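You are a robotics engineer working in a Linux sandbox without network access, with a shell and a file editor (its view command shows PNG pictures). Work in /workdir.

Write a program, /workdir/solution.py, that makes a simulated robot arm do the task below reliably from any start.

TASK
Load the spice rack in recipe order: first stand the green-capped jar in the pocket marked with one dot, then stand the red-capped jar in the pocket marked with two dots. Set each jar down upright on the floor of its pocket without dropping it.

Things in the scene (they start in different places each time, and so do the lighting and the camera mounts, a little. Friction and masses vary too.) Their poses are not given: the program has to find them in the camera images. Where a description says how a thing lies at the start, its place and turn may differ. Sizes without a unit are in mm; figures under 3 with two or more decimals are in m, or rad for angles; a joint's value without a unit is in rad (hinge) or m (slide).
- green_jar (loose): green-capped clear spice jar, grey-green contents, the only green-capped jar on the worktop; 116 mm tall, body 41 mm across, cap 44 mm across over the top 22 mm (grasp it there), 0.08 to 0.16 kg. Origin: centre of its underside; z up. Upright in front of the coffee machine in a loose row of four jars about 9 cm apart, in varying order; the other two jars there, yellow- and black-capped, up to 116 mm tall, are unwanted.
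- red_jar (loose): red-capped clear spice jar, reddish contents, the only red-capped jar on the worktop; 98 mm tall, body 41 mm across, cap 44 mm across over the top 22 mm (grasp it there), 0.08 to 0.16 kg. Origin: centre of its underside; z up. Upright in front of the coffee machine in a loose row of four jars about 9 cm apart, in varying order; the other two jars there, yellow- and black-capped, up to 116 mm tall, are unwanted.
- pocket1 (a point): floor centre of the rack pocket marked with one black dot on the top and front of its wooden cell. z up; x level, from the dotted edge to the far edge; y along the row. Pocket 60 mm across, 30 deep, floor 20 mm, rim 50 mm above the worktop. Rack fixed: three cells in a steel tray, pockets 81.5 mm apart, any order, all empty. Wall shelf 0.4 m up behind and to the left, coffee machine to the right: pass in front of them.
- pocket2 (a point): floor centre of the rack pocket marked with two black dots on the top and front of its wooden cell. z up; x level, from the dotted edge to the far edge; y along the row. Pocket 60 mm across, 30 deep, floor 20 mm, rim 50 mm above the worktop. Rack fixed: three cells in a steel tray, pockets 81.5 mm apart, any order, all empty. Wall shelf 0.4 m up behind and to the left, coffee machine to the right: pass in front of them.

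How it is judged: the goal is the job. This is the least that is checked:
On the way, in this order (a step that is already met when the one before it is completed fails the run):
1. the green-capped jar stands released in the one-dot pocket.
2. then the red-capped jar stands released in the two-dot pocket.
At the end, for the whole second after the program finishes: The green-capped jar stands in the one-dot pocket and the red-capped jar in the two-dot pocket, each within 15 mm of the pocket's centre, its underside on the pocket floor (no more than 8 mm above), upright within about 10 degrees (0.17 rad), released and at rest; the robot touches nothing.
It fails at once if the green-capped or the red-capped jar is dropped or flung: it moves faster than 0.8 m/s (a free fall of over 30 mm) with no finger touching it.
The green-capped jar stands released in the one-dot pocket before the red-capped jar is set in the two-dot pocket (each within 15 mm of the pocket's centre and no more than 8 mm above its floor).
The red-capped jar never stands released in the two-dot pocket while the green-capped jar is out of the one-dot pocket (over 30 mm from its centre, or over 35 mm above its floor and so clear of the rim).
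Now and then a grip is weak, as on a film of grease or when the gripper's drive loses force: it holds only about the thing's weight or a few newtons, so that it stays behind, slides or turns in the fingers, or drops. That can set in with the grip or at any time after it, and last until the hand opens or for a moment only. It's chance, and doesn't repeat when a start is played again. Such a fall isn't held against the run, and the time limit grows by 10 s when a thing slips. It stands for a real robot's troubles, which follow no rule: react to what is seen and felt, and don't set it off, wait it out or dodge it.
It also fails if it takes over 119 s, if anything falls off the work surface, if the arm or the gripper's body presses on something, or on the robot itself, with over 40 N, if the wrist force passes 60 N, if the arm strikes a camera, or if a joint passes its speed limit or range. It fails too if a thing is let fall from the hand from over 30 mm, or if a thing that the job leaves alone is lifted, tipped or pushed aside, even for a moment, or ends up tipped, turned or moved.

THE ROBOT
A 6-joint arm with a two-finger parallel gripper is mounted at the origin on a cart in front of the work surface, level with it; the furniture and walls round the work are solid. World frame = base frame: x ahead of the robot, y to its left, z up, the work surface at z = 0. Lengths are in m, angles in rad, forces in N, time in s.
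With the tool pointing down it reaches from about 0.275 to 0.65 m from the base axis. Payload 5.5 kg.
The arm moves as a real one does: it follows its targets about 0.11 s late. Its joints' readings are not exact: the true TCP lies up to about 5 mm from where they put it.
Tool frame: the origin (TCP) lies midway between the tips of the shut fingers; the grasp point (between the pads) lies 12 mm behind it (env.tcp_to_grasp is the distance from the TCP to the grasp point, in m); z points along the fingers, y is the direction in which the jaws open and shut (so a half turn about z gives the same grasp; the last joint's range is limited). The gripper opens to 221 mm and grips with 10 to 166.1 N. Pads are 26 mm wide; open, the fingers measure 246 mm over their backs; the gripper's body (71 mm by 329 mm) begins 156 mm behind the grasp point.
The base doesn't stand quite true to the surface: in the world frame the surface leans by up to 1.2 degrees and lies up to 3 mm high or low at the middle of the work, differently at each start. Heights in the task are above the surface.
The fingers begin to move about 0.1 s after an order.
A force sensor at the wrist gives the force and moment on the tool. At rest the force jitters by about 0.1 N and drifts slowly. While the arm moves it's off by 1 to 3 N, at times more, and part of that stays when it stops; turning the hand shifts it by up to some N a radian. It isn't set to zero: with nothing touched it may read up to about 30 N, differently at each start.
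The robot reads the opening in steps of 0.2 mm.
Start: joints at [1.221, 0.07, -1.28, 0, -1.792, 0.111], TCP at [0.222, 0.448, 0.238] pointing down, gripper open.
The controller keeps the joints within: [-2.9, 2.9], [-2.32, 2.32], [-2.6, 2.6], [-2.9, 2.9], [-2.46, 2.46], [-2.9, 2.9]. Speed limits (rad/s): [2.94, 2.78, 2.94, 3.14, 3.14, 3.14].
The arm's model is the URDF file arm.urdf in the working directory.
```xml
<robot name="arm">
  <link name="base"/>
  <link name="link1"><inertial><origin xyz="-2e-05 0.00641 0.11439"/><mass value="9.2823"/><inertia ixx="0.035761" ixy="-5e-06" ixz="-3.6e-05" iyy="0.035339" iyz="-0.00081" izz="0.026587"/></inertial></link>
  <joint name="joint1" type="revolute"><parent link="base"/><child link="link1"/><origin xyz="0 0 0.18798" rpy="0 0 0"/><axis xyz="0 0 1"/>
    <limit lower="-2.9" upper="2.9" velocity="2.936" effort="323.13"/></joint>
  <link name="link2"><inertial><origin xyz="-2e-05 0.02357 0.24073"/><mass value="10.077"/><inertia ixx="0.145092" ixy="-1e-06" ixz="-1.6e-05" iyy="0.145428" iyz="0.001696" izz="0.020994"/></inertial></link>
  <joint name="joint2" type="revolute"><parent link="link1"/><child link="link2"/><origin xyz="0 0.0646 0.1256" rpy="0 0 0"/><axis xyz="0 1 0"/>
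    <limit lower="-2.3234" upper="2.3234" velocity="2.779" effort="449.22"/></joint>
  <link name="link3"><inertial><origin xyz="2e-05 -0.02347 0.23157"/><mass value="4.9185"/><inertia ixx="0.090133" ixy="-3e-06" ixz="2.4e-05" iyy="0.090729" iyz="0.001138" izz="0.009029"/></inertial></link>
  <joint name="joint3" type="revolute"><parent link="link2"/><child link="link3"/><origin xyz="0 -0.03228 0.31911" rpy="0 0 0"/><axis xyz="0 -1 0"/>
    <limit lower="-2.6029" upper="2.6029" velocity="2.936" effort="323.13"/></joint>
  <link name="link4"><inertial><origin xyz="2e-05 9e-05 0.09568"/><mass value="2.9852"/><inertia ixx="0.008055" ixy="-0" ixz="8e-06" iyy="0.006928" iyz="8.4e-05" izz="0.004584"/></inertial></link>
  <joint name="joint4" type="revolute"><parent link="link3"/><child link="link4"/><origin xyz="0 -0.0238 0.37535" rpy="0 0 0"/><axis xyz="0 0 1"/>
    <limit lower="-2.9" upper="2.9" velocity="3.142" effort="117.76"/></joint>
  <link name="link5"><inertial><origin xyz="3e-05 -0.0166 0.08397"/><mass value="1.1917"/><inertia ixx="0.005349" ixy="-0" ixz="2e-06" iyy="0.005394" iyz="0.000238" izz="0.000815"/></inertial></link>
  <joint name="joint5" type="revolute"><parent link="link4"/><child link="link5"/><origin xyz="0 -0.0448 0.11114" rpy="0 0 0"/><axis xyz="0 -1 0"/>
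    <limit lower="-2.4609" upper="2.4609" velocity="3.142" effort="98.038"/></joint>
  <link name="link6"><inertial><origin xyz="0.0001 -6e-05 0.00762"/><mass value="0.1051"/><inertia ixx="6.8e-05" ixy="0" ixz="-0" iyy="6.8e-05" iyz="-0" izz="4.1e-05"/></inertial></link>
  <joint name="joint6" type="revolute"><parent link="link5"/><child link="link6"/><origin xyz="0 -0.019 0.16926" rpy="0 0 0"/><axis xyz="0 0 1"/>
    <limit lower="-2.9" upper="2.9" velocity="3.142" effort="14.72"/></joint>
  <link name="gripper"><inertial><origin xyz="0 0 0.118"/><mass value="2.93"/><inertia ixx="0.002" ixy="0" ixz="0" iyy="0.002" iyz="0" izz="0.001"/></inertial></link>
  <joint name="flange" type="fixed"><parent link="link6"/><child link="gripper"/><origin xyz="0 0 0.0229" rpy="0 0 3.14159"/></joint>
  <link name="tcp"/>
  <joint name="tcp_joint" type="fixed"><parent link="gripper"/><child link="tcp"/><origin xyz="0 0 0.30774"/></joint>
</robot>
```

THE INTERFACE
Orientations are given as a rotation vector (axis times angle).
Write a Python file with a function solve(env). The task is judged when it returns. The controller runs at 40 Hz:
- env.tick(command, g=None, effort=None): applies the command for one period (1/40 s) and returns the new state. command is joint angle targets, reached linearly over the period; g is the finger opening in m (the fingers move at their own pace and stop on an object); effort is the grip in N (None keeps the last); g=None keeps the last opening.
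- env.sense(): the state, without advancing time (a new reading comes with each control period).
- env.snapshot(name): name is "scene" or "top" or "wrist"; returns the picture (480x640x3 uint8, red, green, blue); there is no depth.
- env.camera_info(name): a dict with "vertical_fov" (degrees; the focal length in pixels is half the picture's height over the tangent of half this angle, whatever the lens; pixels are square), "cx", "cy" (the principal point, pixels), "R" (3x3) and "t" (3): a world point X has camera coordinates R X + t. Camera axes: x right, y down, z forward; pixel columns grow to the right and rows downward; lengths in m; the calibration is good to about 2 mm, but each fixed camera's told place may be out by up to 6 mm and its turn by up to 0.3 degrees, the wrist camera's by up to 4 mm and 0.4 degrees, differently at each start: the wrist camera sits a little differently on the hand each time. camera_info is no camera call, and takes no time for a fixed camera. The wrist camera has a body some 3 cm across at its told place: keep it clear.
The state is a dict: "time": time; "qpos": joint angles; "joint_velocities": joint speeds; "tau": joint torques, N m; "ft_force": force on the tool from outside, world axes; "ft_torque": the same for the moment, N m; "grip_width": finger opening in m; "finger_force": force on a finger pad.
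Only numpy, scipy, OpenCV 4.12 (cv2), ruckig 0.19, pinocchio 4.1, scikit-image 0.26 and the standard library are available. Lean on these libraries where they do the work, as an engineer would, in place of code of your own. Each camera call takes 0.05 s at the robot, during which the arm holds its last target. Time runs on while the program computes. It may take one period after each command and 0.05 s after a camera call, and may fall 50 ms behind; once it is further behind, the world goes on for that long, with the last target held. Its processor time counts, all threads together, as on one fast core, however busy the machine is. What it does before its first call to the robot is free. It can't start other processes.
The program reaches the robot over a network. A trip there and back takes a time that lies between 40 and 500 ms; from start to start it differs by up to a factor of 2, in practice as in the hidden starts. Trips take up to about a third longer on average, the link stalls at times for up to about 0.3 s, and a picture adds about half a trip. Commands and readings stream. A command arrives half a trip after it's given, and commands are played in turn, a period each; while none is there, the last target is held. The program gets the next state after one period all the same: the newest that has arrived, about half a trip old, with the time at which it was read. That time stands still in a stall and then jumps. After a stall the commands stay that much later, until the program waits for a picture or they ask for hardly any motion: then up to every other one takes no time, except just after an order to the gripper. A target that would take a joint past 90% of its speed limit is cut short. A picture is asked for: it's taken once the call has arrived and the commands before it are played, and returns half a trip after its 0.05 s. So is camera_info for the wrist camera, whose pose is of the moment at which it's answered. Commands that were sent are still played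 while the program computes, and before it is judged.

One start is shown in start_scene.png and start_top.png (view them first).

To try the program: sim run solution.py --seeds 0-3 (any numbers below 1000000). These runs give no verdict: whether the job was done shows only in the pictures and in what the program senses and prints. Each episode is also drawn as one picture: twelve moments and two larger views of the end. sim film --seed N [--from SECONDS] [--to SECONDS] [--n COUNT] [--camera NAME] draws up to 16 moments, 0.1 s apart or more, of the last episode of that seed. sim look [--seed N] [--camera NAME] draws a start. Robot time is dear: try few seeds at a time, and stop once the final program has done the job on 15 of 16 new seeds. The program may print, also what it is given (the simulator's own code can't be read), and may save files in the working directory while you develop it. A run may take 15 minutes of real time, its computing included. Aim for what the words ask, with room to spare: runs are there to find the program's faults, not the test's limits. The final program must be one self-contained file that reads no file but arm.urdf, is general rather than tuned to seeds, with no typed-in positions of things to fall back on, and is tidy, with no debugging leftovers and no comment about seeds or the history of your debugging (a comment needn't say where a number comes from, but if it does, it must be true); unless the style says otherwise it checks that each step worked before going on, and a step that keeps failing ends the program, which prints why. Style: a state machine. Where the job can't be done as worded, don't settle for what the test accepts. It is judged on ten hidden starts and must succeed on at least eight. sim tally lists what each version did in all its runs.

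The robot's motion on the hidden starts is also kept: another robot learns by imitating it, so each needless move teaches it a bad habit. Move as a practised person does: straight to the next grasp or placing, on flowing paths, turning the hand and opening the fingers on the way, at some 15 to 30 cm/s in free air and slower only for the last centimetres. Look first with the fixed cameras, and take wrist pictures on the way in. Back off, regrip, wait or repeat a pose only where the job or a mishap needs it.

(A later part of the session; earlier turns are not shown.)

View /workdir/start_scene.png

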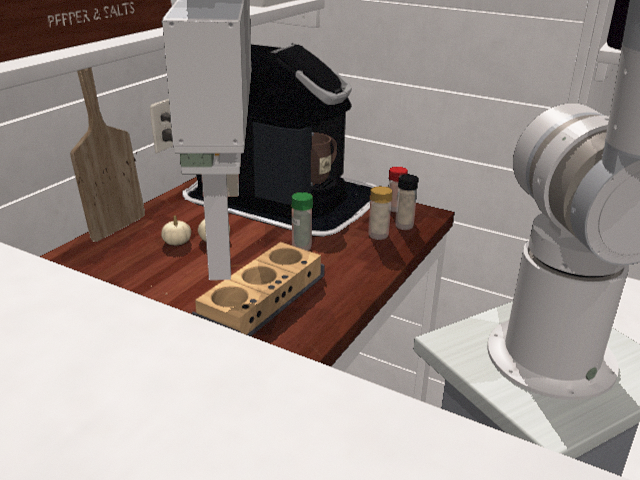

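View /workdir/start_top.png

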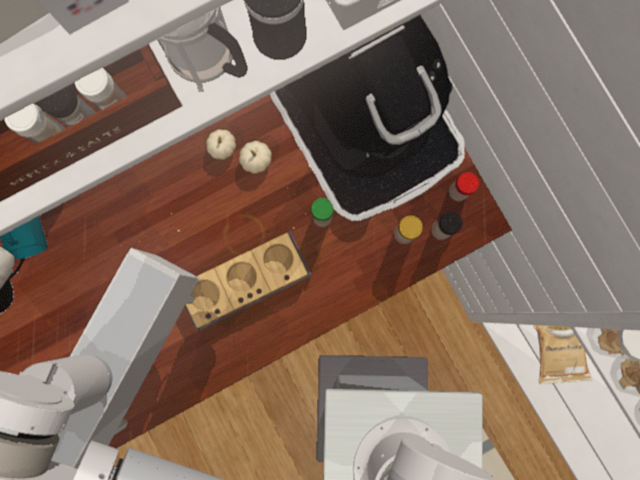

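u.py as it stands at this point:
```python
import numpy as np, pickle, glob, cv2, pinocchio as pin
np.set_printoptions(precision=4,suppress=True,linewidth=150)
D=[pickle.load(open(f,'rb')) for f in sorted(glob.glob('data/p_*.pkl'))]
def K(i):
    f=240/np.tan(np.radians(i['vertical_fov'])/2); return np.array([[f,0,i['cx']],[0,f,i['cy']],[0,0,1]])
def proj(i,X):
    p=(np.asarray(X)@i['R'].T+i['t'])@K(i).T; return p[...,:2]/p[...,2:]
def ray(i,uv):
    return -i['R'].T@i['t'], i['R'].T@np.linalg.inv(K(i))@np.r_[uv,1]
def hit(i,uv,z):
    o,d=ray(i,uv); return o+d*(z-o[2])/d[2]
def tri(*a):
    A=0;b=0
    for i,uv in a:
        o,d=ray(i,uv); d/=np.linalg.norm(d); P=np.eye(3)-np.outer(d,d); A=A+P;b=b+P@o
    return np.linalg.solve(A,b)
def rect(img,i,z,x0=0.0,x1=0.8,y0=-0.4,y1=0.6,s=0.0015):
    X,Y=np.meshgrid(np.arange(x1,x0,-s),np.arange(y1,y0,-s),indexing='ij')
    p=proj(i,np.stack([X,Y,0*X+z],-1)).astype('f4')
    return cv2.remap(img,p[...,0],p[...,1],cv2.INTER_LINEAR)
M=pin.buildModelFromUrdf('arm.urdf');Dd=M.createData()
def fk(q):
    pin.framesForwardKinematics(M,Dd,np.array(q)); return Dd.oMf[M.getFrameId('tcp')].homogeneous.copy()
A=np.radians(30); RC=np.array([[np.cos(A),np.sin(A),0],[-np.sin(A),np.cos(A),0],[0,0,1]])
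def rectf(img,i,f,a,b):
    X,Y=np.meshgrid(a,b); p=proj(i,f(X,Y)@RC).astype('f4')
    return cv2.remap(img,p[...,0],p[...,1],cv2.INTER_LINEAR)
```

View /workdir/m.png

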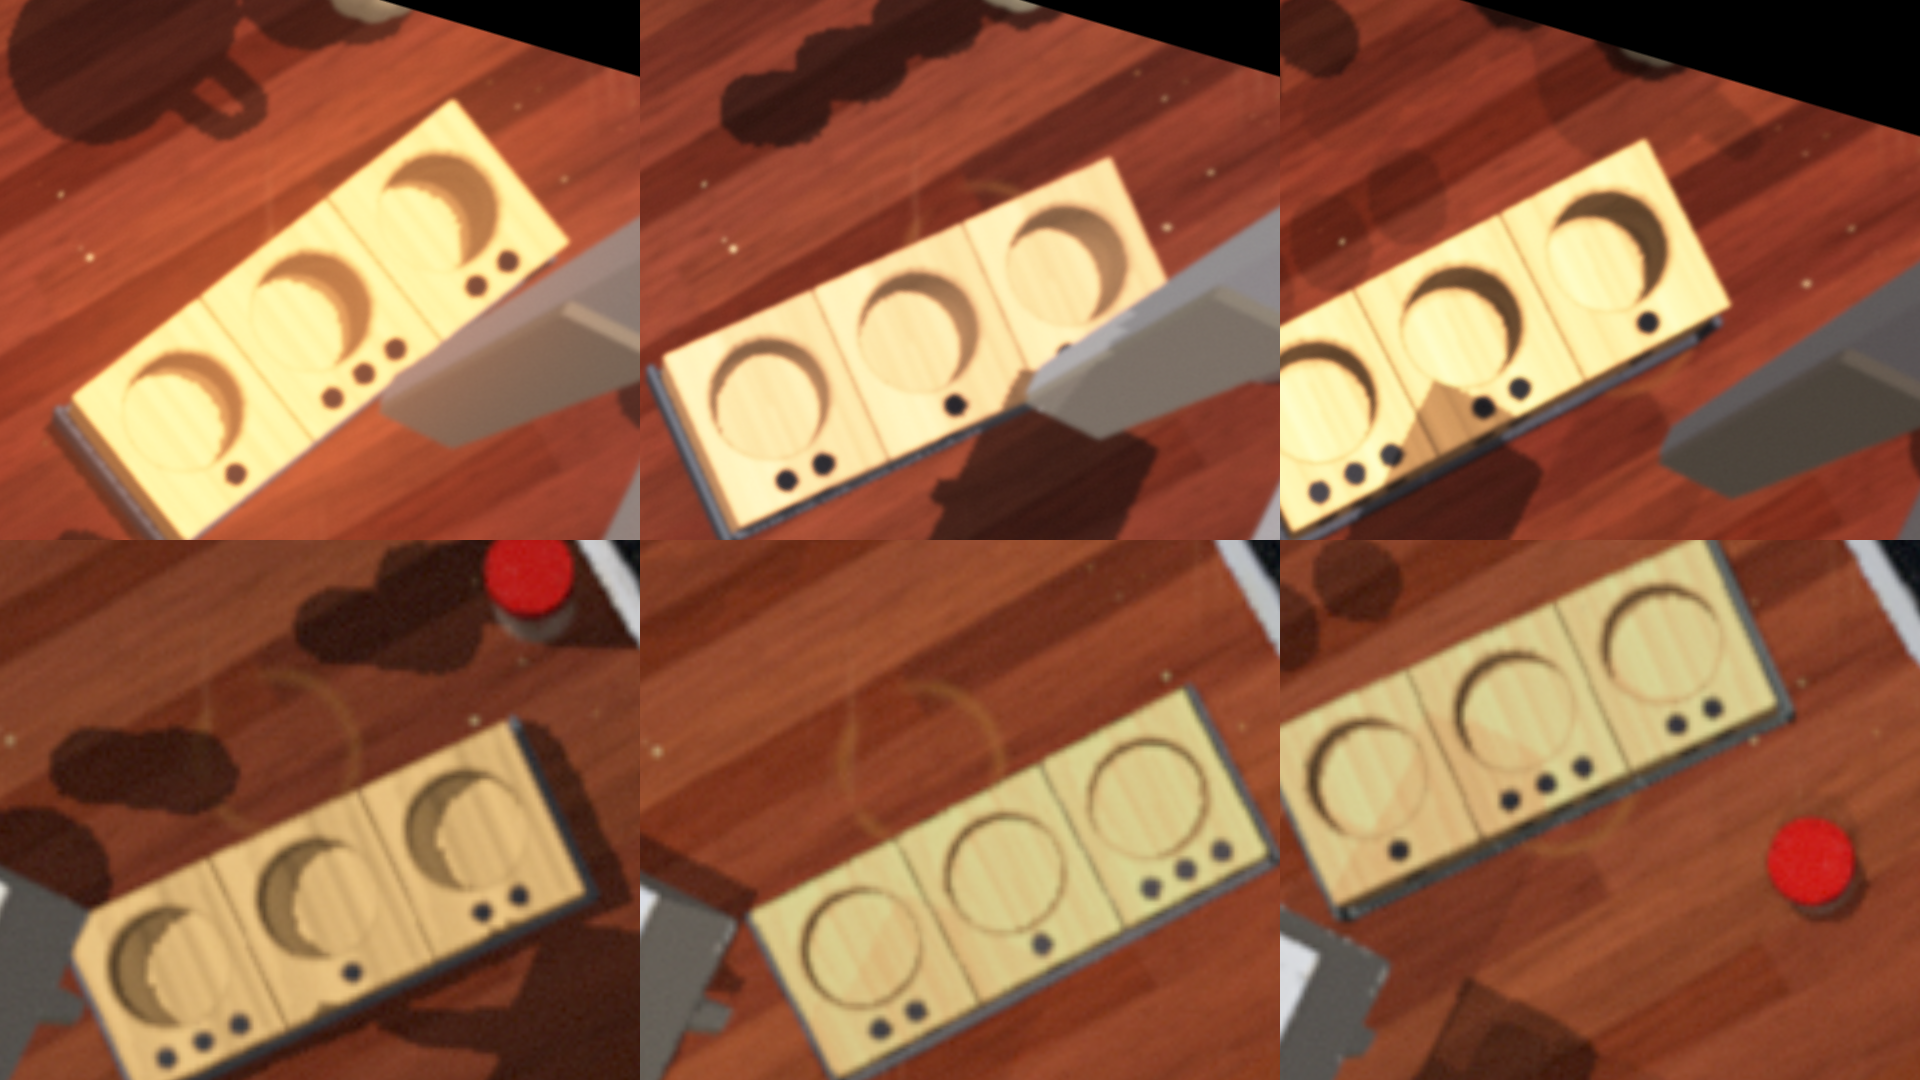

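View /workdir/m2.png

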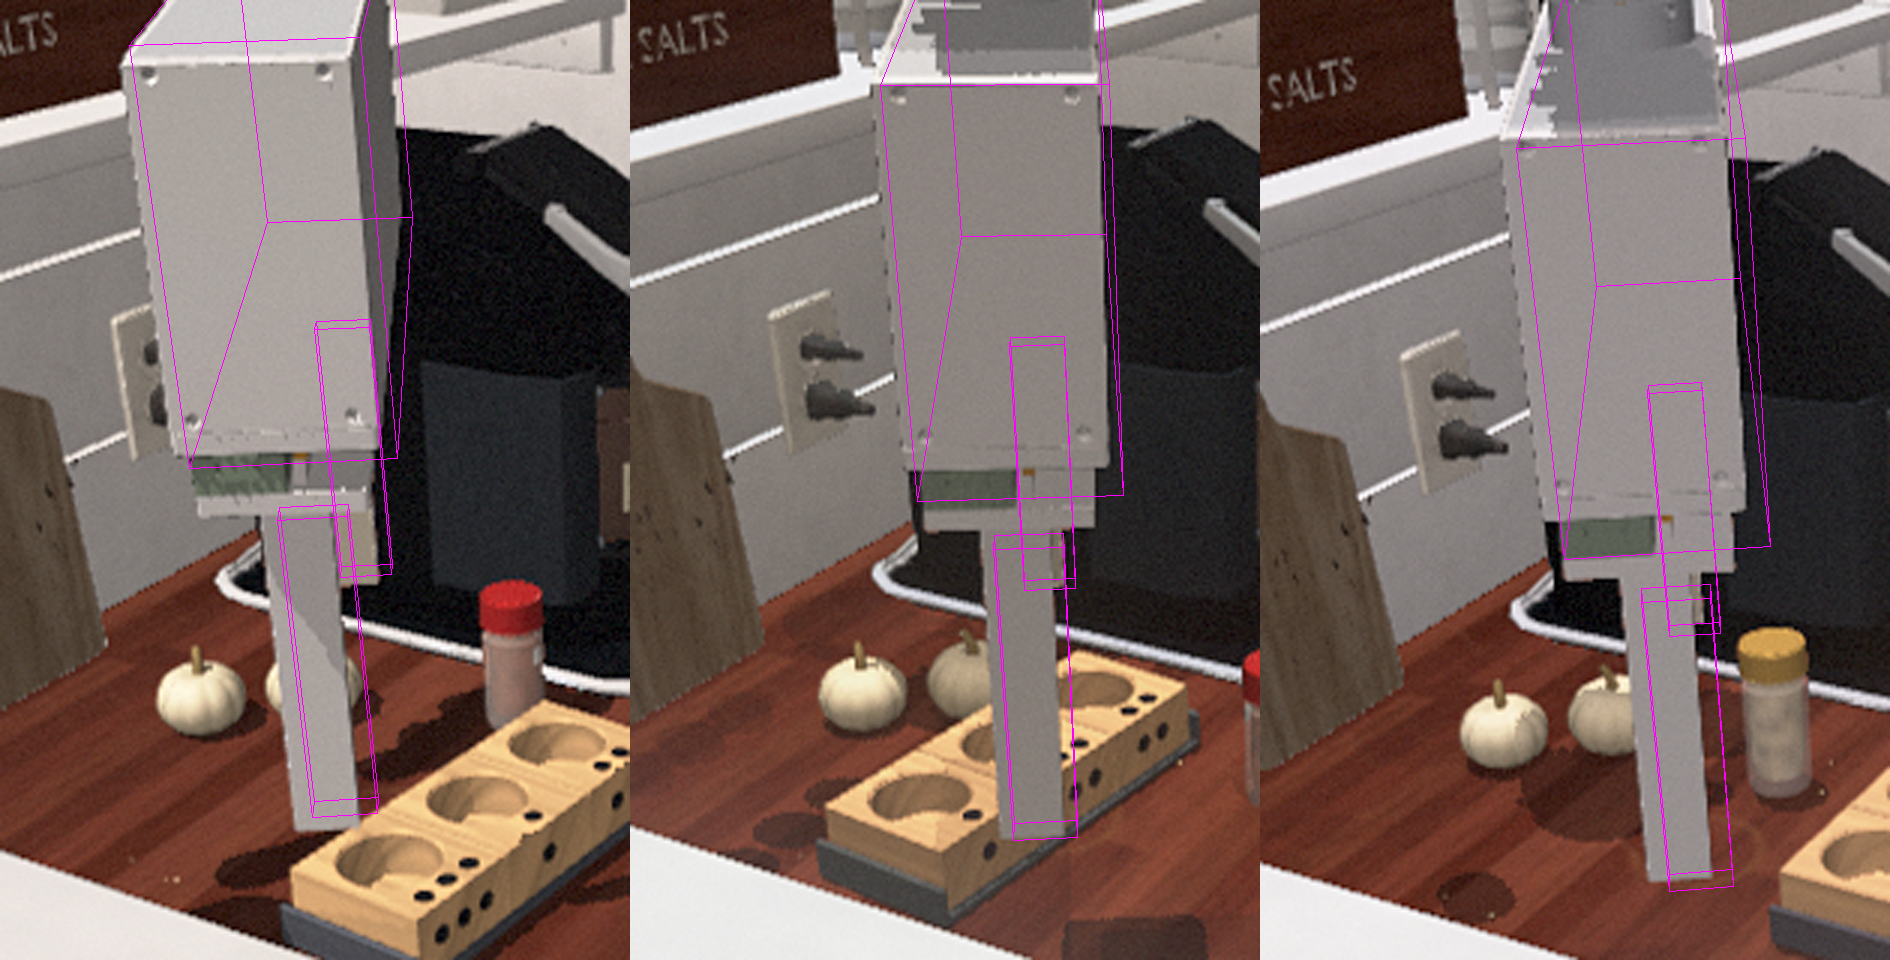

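```bash
cd /workdir; cat > solution.py <<'E'
"""Load the spice rack: the green jar into pocket 1, then the red jar into pocket 2.

A hand pose is (x, y, z, yaw, tilt): the grasp point, the heading of the tool's x axis, and
the lean about the jaw axis, which stays level. A positive tilt leans the hand away from
its camera's side.
"""
import itertools
from collections import Counter
from dataclasses import dataclass, replace
from enum import Enum, auto

import cv2
import numpy as np
import pinocchio as pin
import ruckig
from scipy.ndimage import map_coordinates
from scipy.optimize import least_squares

cv2.setNumThreads(0)

DT = 1 / 40
UP = np.array([0.0, 0.0, 1.0])
RECIPE = (("green", 1), ("red", 2))
MAX_TRIES = 4

# Jars. The unwanted ones are taken at their greatest height.
JAR_HEIGHT = {"green": 0.116, "red": 0.098, "yellow": 0.116, "black": 0.116}
CAP_RADIUS, CAP_HEIGHT = 0.022, 0.022

# Rack, in its own frame: origin at the middle of the middle pocket's rim.
RIM_HEIGHT, POCKET_DEPTH, CELL_PITCH = 0.050, 0.030, 0.0815
RACK_FRONT, RACK_BACK, RACK_HALF_LENGTH = -0.051, 0.042, 0.122
DOT_LINE, DOT_PITCH, DOT_RADIUS = -0.040, 0.020, 0.0053

# Fixed furniture to keep out of: boxes (low corner, high corner) along the worktop's axes.
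WORKTOP_YAW = np.radians(30)
KEEP_OUT = (
    ((-0.20, -0.90, -1.0), (1.2, -0.445, 2.0)),    # wall on the right
    ((0.545, -0.42, -1.0), (1.2, -0.170, 0.35)),   # coffee machine
    ((0.675, -0.90, 0.37), (1.2, 0.900, 2.0)),     # wall shelves
    ((0.680, -0.90, -1.0), (1.2, 0.900, 0.07)),    # garlic
    ((0.800, -0.90, -1.0), (1.2, 0.900, 2.0)),     # back wall and what leans on it
    ((0.550, 0.450, -1.0), (1.2, 0.900, 0.25)),    # mugs
    ((-0.20, 0.620, -1.0), (1.2, 0.900, 2.0)),     # cabinet on the left
)
KEEP_OUT_PAD = 0.012
WORKTOP_AREA = ((0.29, -0.46), (0.76, 0.50))

# Hand and motion.
OPENING = 0.066
EFFORT = 15.0
GRASP_DEPTH = 0.015       # grasp point below the top of the cap
PICK_HOVER = 0.060        # grasp point above its goal for the wrist picture
PLACE_HOVER = 0.065
SAG = 0.025               # how far a jar can slide down and still be held
CLEARANCE, MIN_CLEARANCE = 0.015, 0.002
FREE_SPEED, NEAR_SPEED, TOUCH_SPEED = 0.28, 0.12, 0.015
ACCELERATION, JERK = 0.9, 6.0
TURN_RADIUS = 0.2         # metres of path that one radian of turn counts for
TOUCH_FORCE = 4.0


class StepFailed(Exception):
    """A step cannot be done; the message says why."""


# ---------------------------------------------------------------- geometry

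def unit(v):
    return v / np.linalg.norm(v)


def turn_z(angle):
    c, s = np.cos(angle), np.sin(angle)
    return np.array([[c, -s, 0], [s, c, 0], [0, 0, 1]])


def hand_rotation(pose):
    """Tool axes as columns, for one hand pose or an array of them."""
    cy, sy = np.cos(pose[..., 3]), np.sin(pose[..., 3])
    ct, st = np.cos(pose[..., 4]), np.sin(pose[..., 4])
    rows = ((cy * ct, sy, cy * st), (sy * ct, -cy, sy * st), (st, 0 * st, -ct))
    return np.stack([np.stack(row, -1) for row in rows], -2)


def raised(pose, height):
    return pose + np.array([0, 0, height, 0, 0])


def ring(axis, radius, count):
    a = unit(np.cross(axis, np.eye(3)[np.argmin(np.abs(axis))]))
    angle = np.linspace(0, 2 * np.pi, count, endpoint=False)[:, None]
    return radius * (np.cos(angle) * a + np.sin(angle) * np.cross(axis, a))


def box_shell(low, high, step):
    axes = [np.linspace(a, b, int(np.ceil((b - a) / step)) + 1) for a, b in zip(low, high)]
    grid = np.stack(np.meshgrid(*axes), -1).reshape(-1, 3)
    return grid[(np.isclose(grid, low) | np.isclose(grid, high)).any(1)]


def box_distance(points, low, high):
    gaps = [np.maximum(np.maximum(low[k] - points[..., k], points[..., k] - high[k]), 0)
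            for k in range(3)]
    return np.sqrt(sum(g * g for g in gaps))


def cylinder_distance(points, start, axis, length, radius):
    offset = points - start
    along = offset @ axis
    across = np.sqrt(np.maximum(np.einsum("...i,...i", offset, offset) - along ** 2, 0))
    return np.hypot(np.maximum(across - radius, 0),
                    np.maximum(np.maximum(-along, along - length), 0))


@dataclass
class Jar:
    colour: str
    top: np.ndarray     # centre of the cap's top face
    axis: np.ndarray    # from the underside to the cap

    @property
    def height(self):
        return JAR_HEIGHT[self.colour]

    @property
    def bottom(self):
        return self.top - self.height * self.axis

    @property
    def grasp_point(self):
        return self.top - GRASP_DEPTH * self.axis

    def shell(self, extra_length=0.0):
        depths = np.linspace(0, self.height + extra_length, 6)[:, None, None]
        return (self.top - depths * self.axis + ring(self.axis, CAP_RADIUS, 10)).reshape(-1, 3)

    def distance(self, points):
        return cylinder_distance(points, self.bottom, self.axis, self.height, CAP_RADIUS)


@dataclass
class Rack:
    origin: np.ndarray
    yaw: float
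    order: tuple        # each cell's number of dots, along the rack's y axis

    def to_world(self, points):
        return np.asarray(points) @ turn_z(self.yaw).T + self.origin

    def dots(self):
        return self.to_world([(DOT_LINE, (cell - 1) * CELL_PITCH + (k - (n - 1) / 2) * DOT_PITCH, 0)
                              for cell, n in enumerate(self.order) for k in range(n)])

    def pocket(self, number):
        """The centre of a pocket's floor."""
        return self.to_world((0, (self.order.index(number) - 1) * CELL_PITCH, -POCKET_DEPTH))

    def distance(self, points):
        return box_distance((points - self.origin) @ turn_z(self.yaw),
                            (RACK_FRONT - 0.004, -RACK_HALF_LENGTH - 0.004, -1),
                            (RACK_BACK + 0.004, RACK_HALF_LENGTH + 0.004, 0))


# ---------------------------------------------------------------- vision

class View:
    """A picture with its camera's pose."""

    def __init__(self, image, info):
        self.image, self.R, self.t = image, np.asarray(info["R"]), np.asarray(info["t"])
        self.focal = image.shape[0] / 2 / np.tan(np.radians(info["vertical_fov"]) / 2)
        self.K = np.array([[self.focal, 0, info["cx"]], [0, self.focal, info["cy"]], [0, 0, 1]])
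        self.eye = -self.R.T @ self.t

    def project(self, points):
        p = (points @ self.R.T + self.t) @ self.K.T
        return p[..., :2] / p[..., 2:]

    def pixels_per_metre(self, point):
        return self.focal / (self.R @ point + self.t)[2]

    def at_height(self, pixel, z):
        ray = self.R.T @ np.linalg.solve(self.K, np.append(pixel, 1))
        return self.eye + ray * (z - self.eye[2]) / ray[2]

    def sample(self, pixels):
        """Interpolated colours at a two-dimensional array of pixel positions."""
        return cv2.remap(self.image, pixels.astype(np.float32), None, cv2.INTER_LINEAR).astype(float)


class Plan:
    """A view redrawn on a level plane, over a rectangle of the worktop."""

    def __init__(self, view, z, area, step):
        self.axes = turn_z(WORKTOP_YAW)
        self.corner = self.axes @ (*area[0], z)
        self.step = step
        size = tuple(np.round(np.subtract(area[1], area[0]) / step).astype(int))
        homography = view.K @ np.column_stack([view.R @ self.axes[:, :2] * step,
                                               view.R @ self.corner + view.t])
        self.image = cv2.warpPerspective(view.image, homography, size,
                                         flags=cv2.INTER_LINEAR | cv2.WARP_INVERSE_MAP)

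    def to_world(self, pixels):
        return self.corner + self.step * np.asarray(pixels) @ self.axes[:, :2].T

    def read(self, layer, points):
        pixels = (points - self.corner) @ self.axes[:, :2] / self.step
        return map_coordinates(layer, np.moveaxis(pixels[..., ::-1], -1, 0), order=0)


def area_round(point, reach):
    centre = (point @ turn_z(WORKTOP_YAW))[:2]
    return centre - reach, centre + reach


def colour_mask(image, colour):
    r, g, b = np.moveaxis(image.astype(np.float32), -1, 0)
    if colour == "green":
        return (g > 1.35 * r) & (g > 1.25 * b) & (g > 30)
    if colour == "red":
        return (g < 0.27 * r) & (g - b < 0.05 * r) & (r > 50)
    if colour == "yellow":
        return (g > 0.65 * r) & (g < 1.02 * r) & (b < 0.5 * g) & (r > 60)
    if colour == "black":
        return (r < 1.25 * g + 2) & (b < 1.25 * g + 2) & (g < 90) & (g > 3)
    if colour == "wood":
        return (g > 0.62 * r) & (g < 1.1 * r) & (b < 0.88 * g) & (r > 50)
    if colour == "worktop":
        return (g < 0.58 * r) & (r > 25)
    raise ValueError(colour)


def spot_cap(view, colour, area, z):
    """Where in the area a cap at about this height shows best, or None."""
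    plan = Plan(view, z, area, 0.002)
    radius = np.hypot(*np.mgrid[-16:17, -16:17]) * plan.step
    disc, surround = radius < CAP_RADIUS - 0.002, abs(radius - CAP_RADIUS - 0.007) < 0.003
    kernel = disc / disc.sum() - surround / surround.sum()
    score = cv2.filter2D(colour_mask(plan.image, colour).astype(np.float32), -1, kernel)
    _, best, _, pixel = cv2.minMaxLoc(cv2.GaussianBlur(score, (0, 0), 1))
    return plan.to_world(pixel) if best > 0.3 else None


def cap_outline(view, colour, spot):
    """Sub-pixel points on the edge of the cap-coloured patch round a spot."""
    step = 0.5
    angle = np.linspace(0, 2 * np.pi, 48, endpoint=False)
    rays = np.column_stack([np.cos(angle), np.sin(angle)])
    centre = view.project(spot)
    radii = np.arange(0, 1.8 * CAP_RADIUS * view.pixels_per_metre(spot) + 4, step)
    colours = view.sample(centre + rays[:, None] * radii[:, None])
    inside = colour_mask(colours, colour)
    points = []
    for ray, profile, hits in zip(rays, colours, inside):
        edge = np.argmax(np.cumsum(hits - 0.4))
        if 6 <= edge < len(radii) - 7:
            span = profile[edge - 5:edge + 7]
            change = span[0] - span[-1]
            share = np.clip((span - span[-1]) @ change / (change @ change + 1e-6), 0, 1)
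            points.append(centre + ray * (radii[edge - 5] + step * (share.sum() - 0.5)))
    return np.array(points).reshape(-1, 2)


OUTLINE_NORMALS = ring(UP, 1.0, 72)[:, :2]


def outline_error(view, outline, top, axis):
    """Each outline point's distance, in pixels, outside the silhouette of a cap."""
    rim = top + ring(axis, CAP_RADIUS, 36)
    silhouette = view.project(np.vstack([rim, rim - CAP_HEIGHT * axis]))
    support = (silhouette @ OUTLINE_NORMALS.T).max(0)
    return (outline @ OUTLINE_NORMALS.T - support).max(1)


def find_jar(view, expected, area, height_spread):
    """The jar with its cap fitted to the view, its axis as expected; None if not seen."""
    spot = spot_cap(view, expected.colour, area, (expected.top - expected.axis * CAP_HEIGHT / 2)[2])
    if spot is None:
        return None
    outline = cap_outline(view, expected.colour, spot)
    if len(outline) < 24:
        return None

    def errors(top):
        return np.append(outline_error(view, outline, top, expected.axis),
                         (top[2] - expected.top[2]) / height_spread)

    fit = least_squares(errors, spot + expected.axis * CAP_HEIGHT / 2, loss="cauchy",
                        f_scale=0.5, x_scale=0.001, max_nfev=30)
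    return replace(expected, top=fit.x) if np.median(np.abs(fit.fun)) < 1.0 else None


def find_dots(plan, wood):
    """Round dark spots of the right size that are surrounded by the rack's wood."""
    green = plan.image[..., 1]
    size = int(3.2 * DOT_RADIUS / plan.step) | 1
    ground = cv2.morphologyEx(green, cv2.MORPH_CLOSE, np.ones((size, size), np.uint8))
    dark = (green < 0.6 * ground) & (ground > 45)
    dark = cv2.morphologyEx(dark.astype(np.uint8), cv2.MORPH_OPEN, np.ones((3, 3), np.uint8))
    _, _, stats, centres = cv2.connectedComponentsWithStats(dark)
    extent = stats[:, 2:4] * plan.step / (2 * DOT_RADIUS)
    area = stats[:, 4] * plan.step ** 2 / (np.pi * DOT_RADIUS ** 2)
    dots = plan.to_world(centres[(np.abs(extent - 1) < 0.35).all(1) & (area > 0.5)])
    surround = plan.read(wood, dots[:, None] + ring(UP, 1.6 * DOT_RADIUS, 12))
    return dots[surround.mean(1) > 0.7]


def match_rack(view, area, orders):
    """For each order of the cells, the best (score, rack, dots seen) in a view."""
    plan = Plan(view, RIM_HEIGHT, area, 0.001)
    wood = colour_mask(plan.image, "wood").astype(np.float32)
    evidence = wood - 3 * colour_mask(plan.image, "worktop")
    dots = find_dots(plan, wood)
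    if len(dots) < 2:
        return {}

    def in_line(pair):
        offsets = (dots - pair[0]) @ np.cross(UP, unit(pair[1] - pair[0]))
        return dots[np.abs(offsets) < 0.003]

    dots = max(map(in_line, itertools.combinations(dots, 2)), key=len)
    row = np.linalg.svd(dots - dots.mean(0))[2][0]
    face = np.stack(np.meshgrid(np.linspace(-0.03, 0.036, 6), np.linspace(-0.115, 0.115, 24), 0),
                    -1).reshape(-1, 3)
    best = {}
    for order, side in itertools.product(orders, (1, -1)):
        yaw = np.arctan2(-side * row[0], side * row[1])
        for model_dot in Rack(np.zeros(3), yaw, order).dots():
            rack = Rack(dots[len(dots) // 2] - model_dot, yaw, order)
            expected = rack.dots()
            gaps = np.linalg.norm(expected[:, None] - dots, axis=2)
            absent = gaps.min(1) > 0.006
            seen = dots[gaps.min(0) <= 0.006]
            score = (len(seen) - plan.read(wood, expected[absent]).sum()
                     + 4 * plan.read(evidence, rack.to_world(face)).mean())
            if order not in best or score > best[order][0]:
                best[order] = (score, rack, seen)
    return best


def fit_rack(view, rack, dots, height_spread):
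    """The rack with its place, height and turn fitted to the dots seen."""
    index = np.linalg.norm(rack.dots()[:, None] - dots, axis=2).argmin(0)
    pixels = view.project(dots)

    def errors(p):
        model = Rack(p[:3], p[3], rack.order).dots()[index]
        return np.append(view.project(model) - pixels, 0.3 * (p[2] - RIM_HEIGHT) / height_spread)

    p = least_squares(errors, np.append(rack.origin, rack.yaw), x_scale=0.001, max_nfev=20).x
    return Rack(p[:3], p[3], rack.order)


def find_rack(views):
    """The rack that best explains several views, each of which may show only part of it."""
    orders = list(itertools.permutations((1, 2, 3)))
    matches = [(view, found) for view in views if (found := match_rack(view, WORKTOP_AREA, orders))]
    if not matches:
        return None
    order = max(orders, key=lambda o: sum(found[o][0] for _, found in matches))
    view, found = max(matches, key=lambda match: match[1][order][0])
    _, rack, dots = found[order]
    return fit_rack(view, rack, dots, 0.0005) if len(dots) >= 3 else None


def refine_rack(view, rack):
    """The rack as a close view shows it, or None if that view does not bear it out."""
    found = match_rack(view, area_round(rack.origin, 0.15), [rack.order])
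    if not found:
        return None
    _, seen, dots = found[rack.order]
    if np.linalg.norm(np.ptp(dots, axis=0)) < 0.035:
        return None
    seen = fit_rack(view, seen, dots, 0.005)
    return seen if np.linalg.norm(seen.dots() - rack.dots(), axis=1).max() < 0.03 else None


# ---------------------------------------------------------------- planning

# The hand as points in the tool's axes, from the grasp point.
BODY = box_shell((-0.0355, -0.1645, -0.296), (0.0355, 0.1645, -0.156), 0.036)
FINGER = np.vstack([box_shell((-0.013, 0, -0.048), (0.013, 0.0125, 0.012), 0.013),
                    box_shell((-0.013, 0, -0.12), (0.013, 0.02, -0.06), 0.03),
                    box_shell((-0.032, -0.01, -0.156), (0.032, 0.05, -0.123), 0.035)])
CAMERA = np.array([0.084, 0.006, -0.255])
WRIST = np.vstack([ring(UP, 0.055, 8) - depth * UP for depth in (0.33, 0.39, 0.45, 0.53)])
HOUSING = np.vstack([BODY, WRIST, CAMERA + box_shell([-0.02] * 3, [0.02] * 3, 0.04)])


def hand_points(opening):
    finger = FINGER + (0, opening / 2, 0)
    return np.vstack([HOUSING, finger, finger * (1, -1, 1)])


def furniture_distance(points):
    local = points @ turn_z(WORKTOP_YAW).astype(points.dtype)
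    return np.min([box_distance(local, low, high) for low, high in KEEP_OUT], 0) - KEEP_OUT_PAD


def clearance(poses, points, obstacles):
    """For each pose, the least distance from points that move with the hand to anything else."""
    world = (points @ hand_rotation(poses).transpose(0, 2, 1) + poses[:, None, :3]).astype(np.float32)
    distance = furniture_distance(world)
    low = world[..., 2] < 0.2
    if obstacles:
        distance[low] = np.min([distance[low]] + [o.distance(world[low]) for o in obstacles], 0)
    return distance.min(1)


def tightness(distance):
    """0 with room to spare, 1 when nearly touching, infinite when too close."""
    return np.where(distance < MIN_CLEARANCE, np.inf, np.maximum(1 - distance / CLEARANCE, 0) ** 2)


def leg_length(step):
    return np.linalg.norm(step * (1, 1, 1, TURN_RADIUS, 1.5 * TURN_RADIUS))


def leg_profile(length, speed):
    """The share of a rest-to-rest leg done at each period, and the periods spent braking."""
    request, motion = ruckig.InputParameter(1), ruckig.Trajectory(1)
    request.target_position = [length]
    request.max_velocity, request.max_acceleration, request.max_jerk = [speed], [ACCELERATION], [JERK]
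    ruckig.Ruckig(1).calculate(request, motion)
    count = int(np.ceil(motion.duration / DT))
    done = np.array([motion.at_time(t)[0][0] for t in np.linspace(0, motion.duration, count + 1)])
    steps = np.diff(done)
    return done[1:] / length, np.argmax(steps >= 0.999 * steps.max())


def flow(waypoints, speeds, blend=1.0):
    """One pose per period through the waypoints; each leg starts while the last one brakes."""
    legs, end, braking = [], 0, 0
    for step, speed in zip(np.diff(waypoints, axis=0), np.broadcast_to(speeds, len(waypoints) - 1)):
        if leg_length(step) > 1e-4:
            done, ramp = leg_profile(leg_length(step), speed)
            start = end - int(blend * min(braking, ramp))
            legs.append((start, done, step))
            end, braking = start + len(done), ramp
    path = np.tile(waypoints[0], (max(end, 1), 1))
    for start, done, step in legs:
        path[start:] += np.pad(done, (0, end - start - len(done)), "edge")[:, None] * step
    return path


class Kinematics:
    def __init__(self, tcp_to_grasp):
        self.model = pin.buildModelFromUrdf("arm.urdf")
        tcp = self.model.frames[self.model.getFrameId("tcp")]
        placement = tcp.placement * pin.SE3(np.eye(3), -tcp_to_grasp * UP)
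        self.frame = self.model.addFrame(
            pin.Frame("grasp", tcp.parentJoint, placement, pin.FrameType.OP_FRAME))
        self.data = self.model.createData()

    def forward(self, q):
        pin.framesForwardKinematics(self.model, self.data, q)
        return self.data.oMf[self.frame].copy()

    def pose(self, q):
        hand = self.forward(q)
        R = hand.rotation
        return np.append(hand.translation, (np.arctan2(R[0, 1], -R[1, 1]), np.arctan2(R[2, 0], -R[2, 2])))

    def follow(self, q, poses):
        """Joint angles along a path that starts near q; None if the arm cannot follow it."""
        path = []
        for pose, rotation in zip(poses, hand_rotation(poses)):
            goal = pin.SE3(rotation, pose[:3])
            for _ in range(10):
                error = pin.log6(self.forward(q).actInv(goal)).vector
                if error @ error < 1e-10:
                    break
                q = q + np.linalg.solve(pin.computeFrameJacobian(self.model, self.data, q, self.frame), error)
            else:
                return None
            if (np.abs(q) > self.model.upperPositionLimit - 0.08).any() or q[4] > -0.25:
                return None
            path.append(q)
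        path = np.array(path)
        return path if all(map(self.arm_is_clear, path[::-4])) else None

    def arm_is_clear(self, q):
        """Whether the hand is clear of the arm, and the arm of the furniture."""
        hand = self.forward(q)
        housing = HOUSING @ hand.rotation.T + hand.translation
        housing = np.delete(housing, np.s_[len(BODY):len(BODY) + len(WRIST)], 0)
        _, _, shoulder, elbow, forearm, wrist, _ = (m.translation for m in self.data.oMi)
        links = ((np.zeros(3), 0.40 * UP, 0.16), (shoulder, elbow, 0.10), (elbow, forearm, 0.08))
        return furniture_distance(np.array([elbow, forearm, wrist])).min() > 0.06 and all(
            cylinder_distance(housing, a, unit(b - a), np.linalg.norm(b - a), radius).min() > 0
            for a, b, radius in links)

    def reaches(self, q, poses):
        """Whether the arm can take each of the poses in turn."""
        start = self.pose(q)
        for pose in poses:
            for between in np.linspace(start, pose, 3 + int(leg_length(pose - start) / 0.06))[1:]:
                path = self.follow(q, between[None])
                if path is None:
                    return False
                q = path[0]
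            start = pose
        return True


def plan_route(kinematics, q, start, goal, points, obstacles):
    """The quickest flowing path with room to spare: up, over or round, and down to the goal."""
    lowest = max(start[2], goal[2])
    sideways = np.append(unit(np.cross(UP, goal[:3] - start[:3] + (1e-6, 0, 0))), (0, 0))
    options = []
    for rise, swerve, blend in itertools.product((0, 0.035, 0.07, 0.1), (0, 0.05, -0.05, 0.1, -0.1), (1, 0.4)):
        a, b = raised(start, lowest + rise - start[2]), raised(goal, lowest + rise - goal[2])
        waypoints = [start, a] + [(a + b) / 2 + swerve * sideways] * (swerve != 0) + [b, goal]
        length = sum(map(leg_length, np.diff(waypoints, axis=0)))
        options.append((length + 0.05 * (blend < 1) + 0.3 * abs(swerve), waypoints, blend))
    best, best_cost = None, np.inf
    for length, waypoints, blend in sorted(options, key=lambda option: option[0]):
        if length >= best_cost:
            break
        path = flow(waypoints, FREE_SPEED, blend)
        cost = length + 0.15 * tightness(clearance(path[::3], points, obstacles)).sum()
        if cost < best_cost and (joints := kinematics.follow(q, path)) is not None:
            best, best_cost = (path, joints), cost
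    if best is None:
        raise StepFailed("there is no clear path")
    return best


def stance_costs(point, yaws, tilts, hover, obstacles):
    """Hand poses at a point, and how tight it is to come down to each from a hover."""
    poses = np.column_stack([np.tile(point, (len(yaws), 1)), yaws, tilts])
    points = hand_points(OPENING)
    distance = clearance(poses, points, obstacles)
    free = distance >= MIN_CLEARANCE
    if free.any():
        distance[free] = np.minimum(distance[free], clearance(raised(poses[free], hover), points, obstacles))
    return poses, 4 * tightness(distance)


def dots_in_sight(poses, rack):
    """How many of the rack's dots the wrist camera sees past the hand and a held jar."""
    rotations = hand_rotation(poses)
    eyes = poses[:, :3] + rotations @ CAMERA
    rays = rack.dots() - eyes[:, None]
    local = rays @ rotations
    in_frame = (np.abs(local[..., 1]) < 0.7 * local[..., 2]) & (local[..., 0] > -0.45 * local[..., 2])
    past_jar = np.ones_like(in_frame)
    for depth in (0, 0.05, 0.1):
        to_jar = (poses[:, :3] - depth * UP - eyes)[:, None]
        miss = np.linalg.norm(np.cross(rays, to_jar), axis=2) / np.linalg.norm(rays, axis=2)
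        past_jar &= miss > (0.04 if depth == 0 else 0.028)
    return (in_frame & past_jar).sum(1)


YAWS = np.radians(np.arange(-120, 181, 7.5))
TILTS = np.radians([0, 8, 16, 24, 32, 40, -12, -24, -36])


def plan_transfer(kinematics, q, jar, rack, number, others):
    """The grasp and set-down poses that need the least turning and leaning, with room to spare."""
    now = kinematics.pose(q)
    seat = rack.pocket(number) + (jar.height - GRASP_DEPTH) * UP
    best, best_cost = None, np.inf
    for tilt in TILTS:
        base_cost = 2.0 * abs(tilt)
        if base_cost >= best_cost:
            continue
        tilts = np.full(len(YAWS), tilt)
        grasps, grasp_cost = stance_costs(jar.grasp_point, YAWS, tilts, PICK_HOVER, others + [rack])
        if np.isinf(grasp_cost).all():
            continue
        places, place_cost = stance_costs(seat, YAWS, tilts, PLACE_HOVER, others + [rack])
        place_cost += 1.5 * np.maximum(4 - dots_in_sight(raised(places, PLACE_HOVER), rack), 0)
        costs = (base_cost + (grasp_cost + 0.3 * np.abs(YAWS - now[3]))[:, None] + place_cost
                 + 0.5 * np.abs(YAWS[:, None] - YAWS))
        for _ in range(12):
            i, j = np.unravel_index(costs.argmin(), costs.shape)
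            if costs[i, j] >= best_cost:
                break
            if not kinematics.reaches(q, [raised(grasps[i], PICK_HOVER), grasps[i]]):
                costs[i] = np.inf
            elif not kinematics.reaches(q, [raised(places[j], PLACE_HOVER), places[j]]):
                costs[:, j] = np.inf
            else:
                best, best_cost = (grasps[i], places[j]), costs[i, j]
    if best is None:
        raise StepFailed(f"no grasp of the {jar.colour} jar keeps the hand clear")
    return best


# ---------------------------------------------------------------- robot

class Robot:
    """Streams motion to the arm and takes pictures; q and pose are the last ones ordered."""

    def __init__(self, env):
        self.env = env
        self.kinematics = Kinematics(env.tcp_to_grasp)
        self.state = env.sense()
        self.q = np.array(self.state["qpos"])
        self.pose = self.kinematics.pose(self.q)
        self.wrist_info = env.camera_info("wrist")
        told = pin.SE3(np.array(self.wrist_info["R"]), np.array(self.wrist_info["t"]))
        self.hand_to_camera = told * self.kinematics.forward(self.q)

    def tick(self, opening=None, effort=None):
        self.state = self.env.tick(self.q, opening, effort)

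    def hold(self, seconds, until=lambda: False):
        """Keeps still for a time; returns whether the condition cut that short."""
        for _ in range(round(seconds / DT)):
            if until():
                return True
            self.tick()
        return False

    def run(self, path, joints, stop=lambda: False, braking_time=0.3):
        """Plays a path, braking along it if the condition is met; returns whether it was."""
        table = np.vstack([np.append(self.pose, self.q), np.hstack([path, joints])])
        load = (np.abs(np.diff(table[:, 5:], axis=0)) / self.kinematics.model.velocityLimit).max() / DT
        rate = full_rate = min(1.0, 0.6 / max(load, 1e-6))
        index, stopped = 0.0, False
        while index < len(path) and rate > 0:
            index = min(index + rate, len(path))
            k = min(int(index), len(path) - 1)
            self.pose, self.q = np.split(table[k] + (index - k) * (table[k + 1] - table[k]), [5])
            self.tick()
            stopped = stopped or stop()
            if stopped:
                rate -= full_rate * DT / braking_time
        return stopped

    def move(self, waypoints, speeds, **guard):
        path = flow([self.pose, *waypoints], speeds)
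        joints = self.kinematics.follow(self.q, path)
        if joints is None:
            raise StepFailed("the arm cannot reach that far")
        return self.run(path, joints, **guard)

    def travel(self, goal, points, obstacles, **guard):
        return self.run(*plan_route(self.kinematics, self.q, self.pose, goal, points, obstacles), **guard)

    def measured_pose(self):
        return self.kinematics.pose(np.array(self.state["qpos"]))

    def look(self, camera):
        if camera != "wrist":
            return View(self.env.snapshot(camera), self.env.camera_info(camera))
        self.hold(0.125)
        image = self.env.snapshot(camera)
        self.state = self.env.sense()
        world_to_camera = self.hand_to_camera * self.kinematics.forward(np.array(self.state["qpos"])).inverse()
        return View(image, dict(self.wrist_info, R=world_to_camera.rotation, t=world_to_camera.translation))

    def lost_grip(self):
        return self.state["grip_width"] < 0.036


# ---------------------------------------------------------------- state machine

class State(Enum):
    SURVEY = auto()
    REACH = auto()
    GRASP = auto()
    CARRY = auto()
    SET_DOWN = auto()
    RELEASE = auto()
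    RECOVER = auto()
    WITHDRAW = auto()
    DONE = auto()


class Job:
    """Each state is a method of the same name that returns the next state."""

    def __init__(self, env):
        self.robot = Robot(env)
        self.todo = list(RECIPE)
        self.jars, self.rack = {}, None
        self.grasp_pose = self.place_pose = self.seat = None
        self.failures = Counter()

    def run(self):
        state = State.SURVEY
        while state is not State.DONE:
            state = getattr(self, state.name.lower())()

    @property
    def jar(self):
        return self.jars[self.todo[0][0]]

    @property
    def others(self):
        return [jar for jar in self.jars.values() if jar is not self.jar]

    def retry(self, reason, state):
        print(reason)
        self.failures[reason] += 1
        if self.failures[reason] >= MAX_TRIES:
            raise StepFailed(f"{reason}, {MAX_TRIES} times")
        return state

    def survey(self):
        """Finds the jars and the rack before moving."""
        top = self.robot.look("top")
        self.rack = find_rack([top, self.robot.look("wrist")])
        if self.rack is None:
            return self.retry("the rack was not found", State.SURVEY)
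        for colour, height in JAR_HEIGHT.items():
            jar = find_jar(top, Jar(colour, height * UP, UP), WORKTOP_AREA, 0.0001)
            if jar is None:
                return self.retry(f"the {colour} jar was not found", State.SURVEY)
            self.jars[colour] = jar
        return State.REACH

    def reach(self):
        """Brings the hand over the jar, turning it and setting the fingers on the way."""
        robot = self.robot
        self.grasp_pose, self.place_pose = plan_transfer(
            robot.kinematics, robot.q, self.jar, self.rack, self.todo[0][1], self.others)
        robot.tick(OPENING, EFFORT)
        robot.travel(raised(self.grasp_pose, PICK_HOVER), hand_points(OPENING),
                     [self.rack, *self.jars.values()])
        return State.GRASP

    def grasp(self):
        """Lines up on the cap by the wrist camera, comes down and closes."""
        robot = self.robot
        seen = find_jar(robot.look("wrist"), self.jar, area_round(self.jar.top, 0.05), 0.005)
        if seen is None:
            return self.retry(f"the {self.jar.colour} cap was not under the hand", State.RECOVER)
        self.jars[seen.colour] = seen
        self.grasp_pose[:3] = seen.grasp_point
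        robot.move([raised(self.grasp_pose, 0.035), self.grasp_pose], NEAR_SPEED)
        robot.tick(0.0, EFFORT)
        robot.hold(2.5, until=lambda: robot.lost_grip() or (
            robot.state["grip_width"] < 0.047 and robot.state["finger_force"] > 0.5 * EFFORT))
        if not 0.038 < robot.state["grip_width"] < 0.048:
            return self.retry(f"the fingers missed the {seen.colour} cap", State.RECOVER)
        return State.CARRY

    def carry(self):
        """Takes the jar to just above its pocket, watching the grip."""
        robot = self.robot
        load = (self.jar.shell(SAG) - robot.pose[:3]) @ hand_rotation(robot.pose)
        points = np.vstack([hand_points(2 * CAP_RADIUS), load])
        if robot.travel(raised(self.place_pose, PLACE_HOVER), points, [self.rack, *self.others],
                        stop=robot.lost_grip):
            return self.retry(f"the {self.jar.colour} jar slipped out", State.RECOVER)
        return State.SET_DOWN

    def set_down(self):
        """Lines the jar up with its pocket, both seen in one picture, and lowers it to the floor."""
        robot = self.robot
        view = robot.look("wrist")
        hand = robot.measured_pose()[:3]
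        held = find_jar(view, replace(self.jar, top=hand + GRASP_DEPTH * UP, axis=UP),
                        area_round(hand, 0.05), 0.01)
        if held is None or robot.lost_grip():
            return self.retry(f"the {self.jar.colour} jar slipped out", State.RECOVER)
        rack = refine_rack(view, self.rack)
        if rack is None:
            return self.retry("the rack's dots were not in sight", State.SET_DOWN)
        self.seat = rack.pocket(self.todo[0][1])
        hover = robot.pose
        goal = hover + np.append(self.seat - held.bottom, (0, 0))
        rest_force = robot.state["ft_force"][2]

        def pressing():
            return robot.state["ft_force"][2] - rest_force > TOUCH_FORCE

        def ended():
            return pressing() or robot.lost_grip()

        above_rim = raised(goal, min(POCKET_DEPTH + 0.015, hover[2] - goal[2]))
        robot.move([above_rim, raised(goal, 0.004), raised(goal, -0.008)],
                   [NEAR_SPEED, NEAR_SPEED, TOUCH_SPEED], stop=ended, braking_time=0.05)
        robot.hold(0.6, until=ended)
        if robot.lost_grip():
            return self.retry(f"the {self.jar.colour} jar slipped out", State.RECOVER)
        if robot.measured_pose()[2] - goal[2] > 0.012:
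            robot.move([hover], NEAR_SPEED)
            return self.retry(f"the {self.jar.colour} jar caught on the rim", State.SET_DOWN)
        return State.RELEASE

    def release(self):
        """Lets go, and checks that the jar stands on the pocket's floor."""
        robot = self.robot
        robot.tick(OPENING)
        robot.hold(0.25)
        expected = replace(self.jar, top=self.seat + self.jar.height * UP, axis=UP)
        seen = find_jar(robot.look("wrist"), expected, area_round(expected.top, 0.05), 0.01)
        robot.hold(1.5, until=lambda: robot.state["grip_width"] > OPENING - 0.008)
        if seen is None or np.linalg.norm(seen.top - expected.top) > 0.013:
            return self.retry(f"the {self.jar.colour} jar is not seated", State.RECOVER)
        self.jars[seen.colour] = seen
        self.todo.pop(0)
        return State.REACH if self.todo else State.WITHDRAW

    def recover(self):
        self.robot.tick(OPENING)
        self.robot.hold(1.0)
        for camera in ("wrist", "top", "scene"):
            self.robot.look(camera)
        raise StepFailed("recovery")

    def withdraw(self):
        self.robot.move([raised(self.robot.pose, PLACE_HOVER)], FREE_SPEED)
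        return State.DONE


def solve(env):
    try:
        Job(env).run()
    except StepFailed as reason:
        print(f"Giving up: {reason}.")
    else:
        print("Both jars stand in their pockets.")
E
cat > off.py <<'E'
from u import *
import solution as S, time
k=S.Kinematics(0.0115)
print(RC@hit(D[0]['wrist_i'],(40,150),0))
for d in D:
    top=S.View(d['top'],d['top_i']); w=S.View(d['wrist'],d['wrist_i'])
    t=time.process_time()
    rack=S.find_rack([top,w]); t1=time.process_time()
    jars={c:S.find_jar(top,S.Jar(c,h*S.UP,S.UP),S.WORKTOP_AREA,1e-4) for c,h in S.JAR_HEIGHT.items()}
    t2=time.process_time()
    print(rack, S.refine_rack(w,rack)); print({c:j and (RC@j.top)[:2] for c,j in jars.items()},t1-t,t2-t1)
    for c,n in S.RECIPE:
        t=time.process_time()
        try:
            g,p=S.plan_transfer(k,d['s']['qpos'],jars[c],rack,n,[j for j in jars.values() if j and j.colour!=c]); print('  ',c,np.degrees(g[3:]),np.degrees(p[3:]),time.process_time()-t)
        except S.StepFailed as e: print(e)
E
OMP_NUM_THREADS=1 python off.py
```

```text
[0.2974 0.6065 0.    ]
Rack(origin=array([0.4148, 0.3628, 0.0499]), yaw=np.float64(0.6634903744106369), order=(2, 3, 1)) Rack(origin=array([0.4151, 0.3624, 0.0491]), yaw=np.float64(0.6628284539625836), order=(2, 3, 1))
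{'green': array([ 0.4058, -0.2147]), 'red': array([ 0.4224, -0.0703]), 'yellow': array([ 0.4137, -0.3302]), 'black': array([ 0.3895, -0.4038])} 0.056294140999999964 0.07224388700000006
   green [52.5  0. ] [52.5  0. ] 0.010641644000000006
   red [37.5  8. ] [37.5  8. ] 0.019483377999999996
Rack(origin=array([0.4129, 0.387 , 0.05  ]), yaw=np.float64(0.4139794411290439), order=(3, 1, 2)) Rack(origin=array([0.4032, 0.3803, 0.0543]), yaw=np.float64(0.4196885632872071), order=(3, 1, 2))
{'green': array([ 0.4531, -0.05  ]), 'red': array([ 0.356 , -0.2485]), 'yellow': array([ 0.4185, -0.2017]), 'black': array([ 0.3692, -0.3988])} 0.03302949300000002 0.05683783200000003
   green [37.5  8. ] [37.5  8. ] 0.01870387699999998
   red [30.  8.] [30.  8.] 0.018782167000000016
Rack(origin=array([0.3514, 0.3699, 0.05  ]), yaw=np.float64(0.5603622513033318), order=(1, 2, 3)) Rack(origin=array([0.3471, 0.3726, 0.0498]), yaw=np.float64(0.5679314812830533), order=(1, 2, 3))
{'green': array([ 0.4403, -0.2654]), 'red': None, 'yellow': array([ 0.4276, -0.148 ]), 'black': array([ 0.3911, -0.3806])} 0.033402142999999995 0.06773726599999996
   green [0. 8.] [22.5  8. ] 0.01878755700000001
Traceback (most recent call last):
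  File "/workdir/off.py", line 15, in <module>
    g,p=S.plan_transfer(k,d['s']['qpos'],jars[c],rack,n,[j for j in jars.values() if j and j.colour!=c]); print('  ',c,np.degrees(g[3:]),np.degrees(p[3:]),time.process_time()-t)
        ~~~~~~~~~~~~~~~^^^^^^^^^^^^^^^^^^^^^^^^^^^^^^^^^^^^^^^^^^^^^^^^^^^^^^^^^^^^^^^^^^^^^^^^^^^^^^^^^
  File "/workdir/solution.py", line 564, in plan_transfer
    seat = rack.pocket(number) + (jar.height - GRASP_DEPTH) * UP
                                  ^^^^^^^^^^
AttributeError: 'NoneType' object has no attribute 'height'
```

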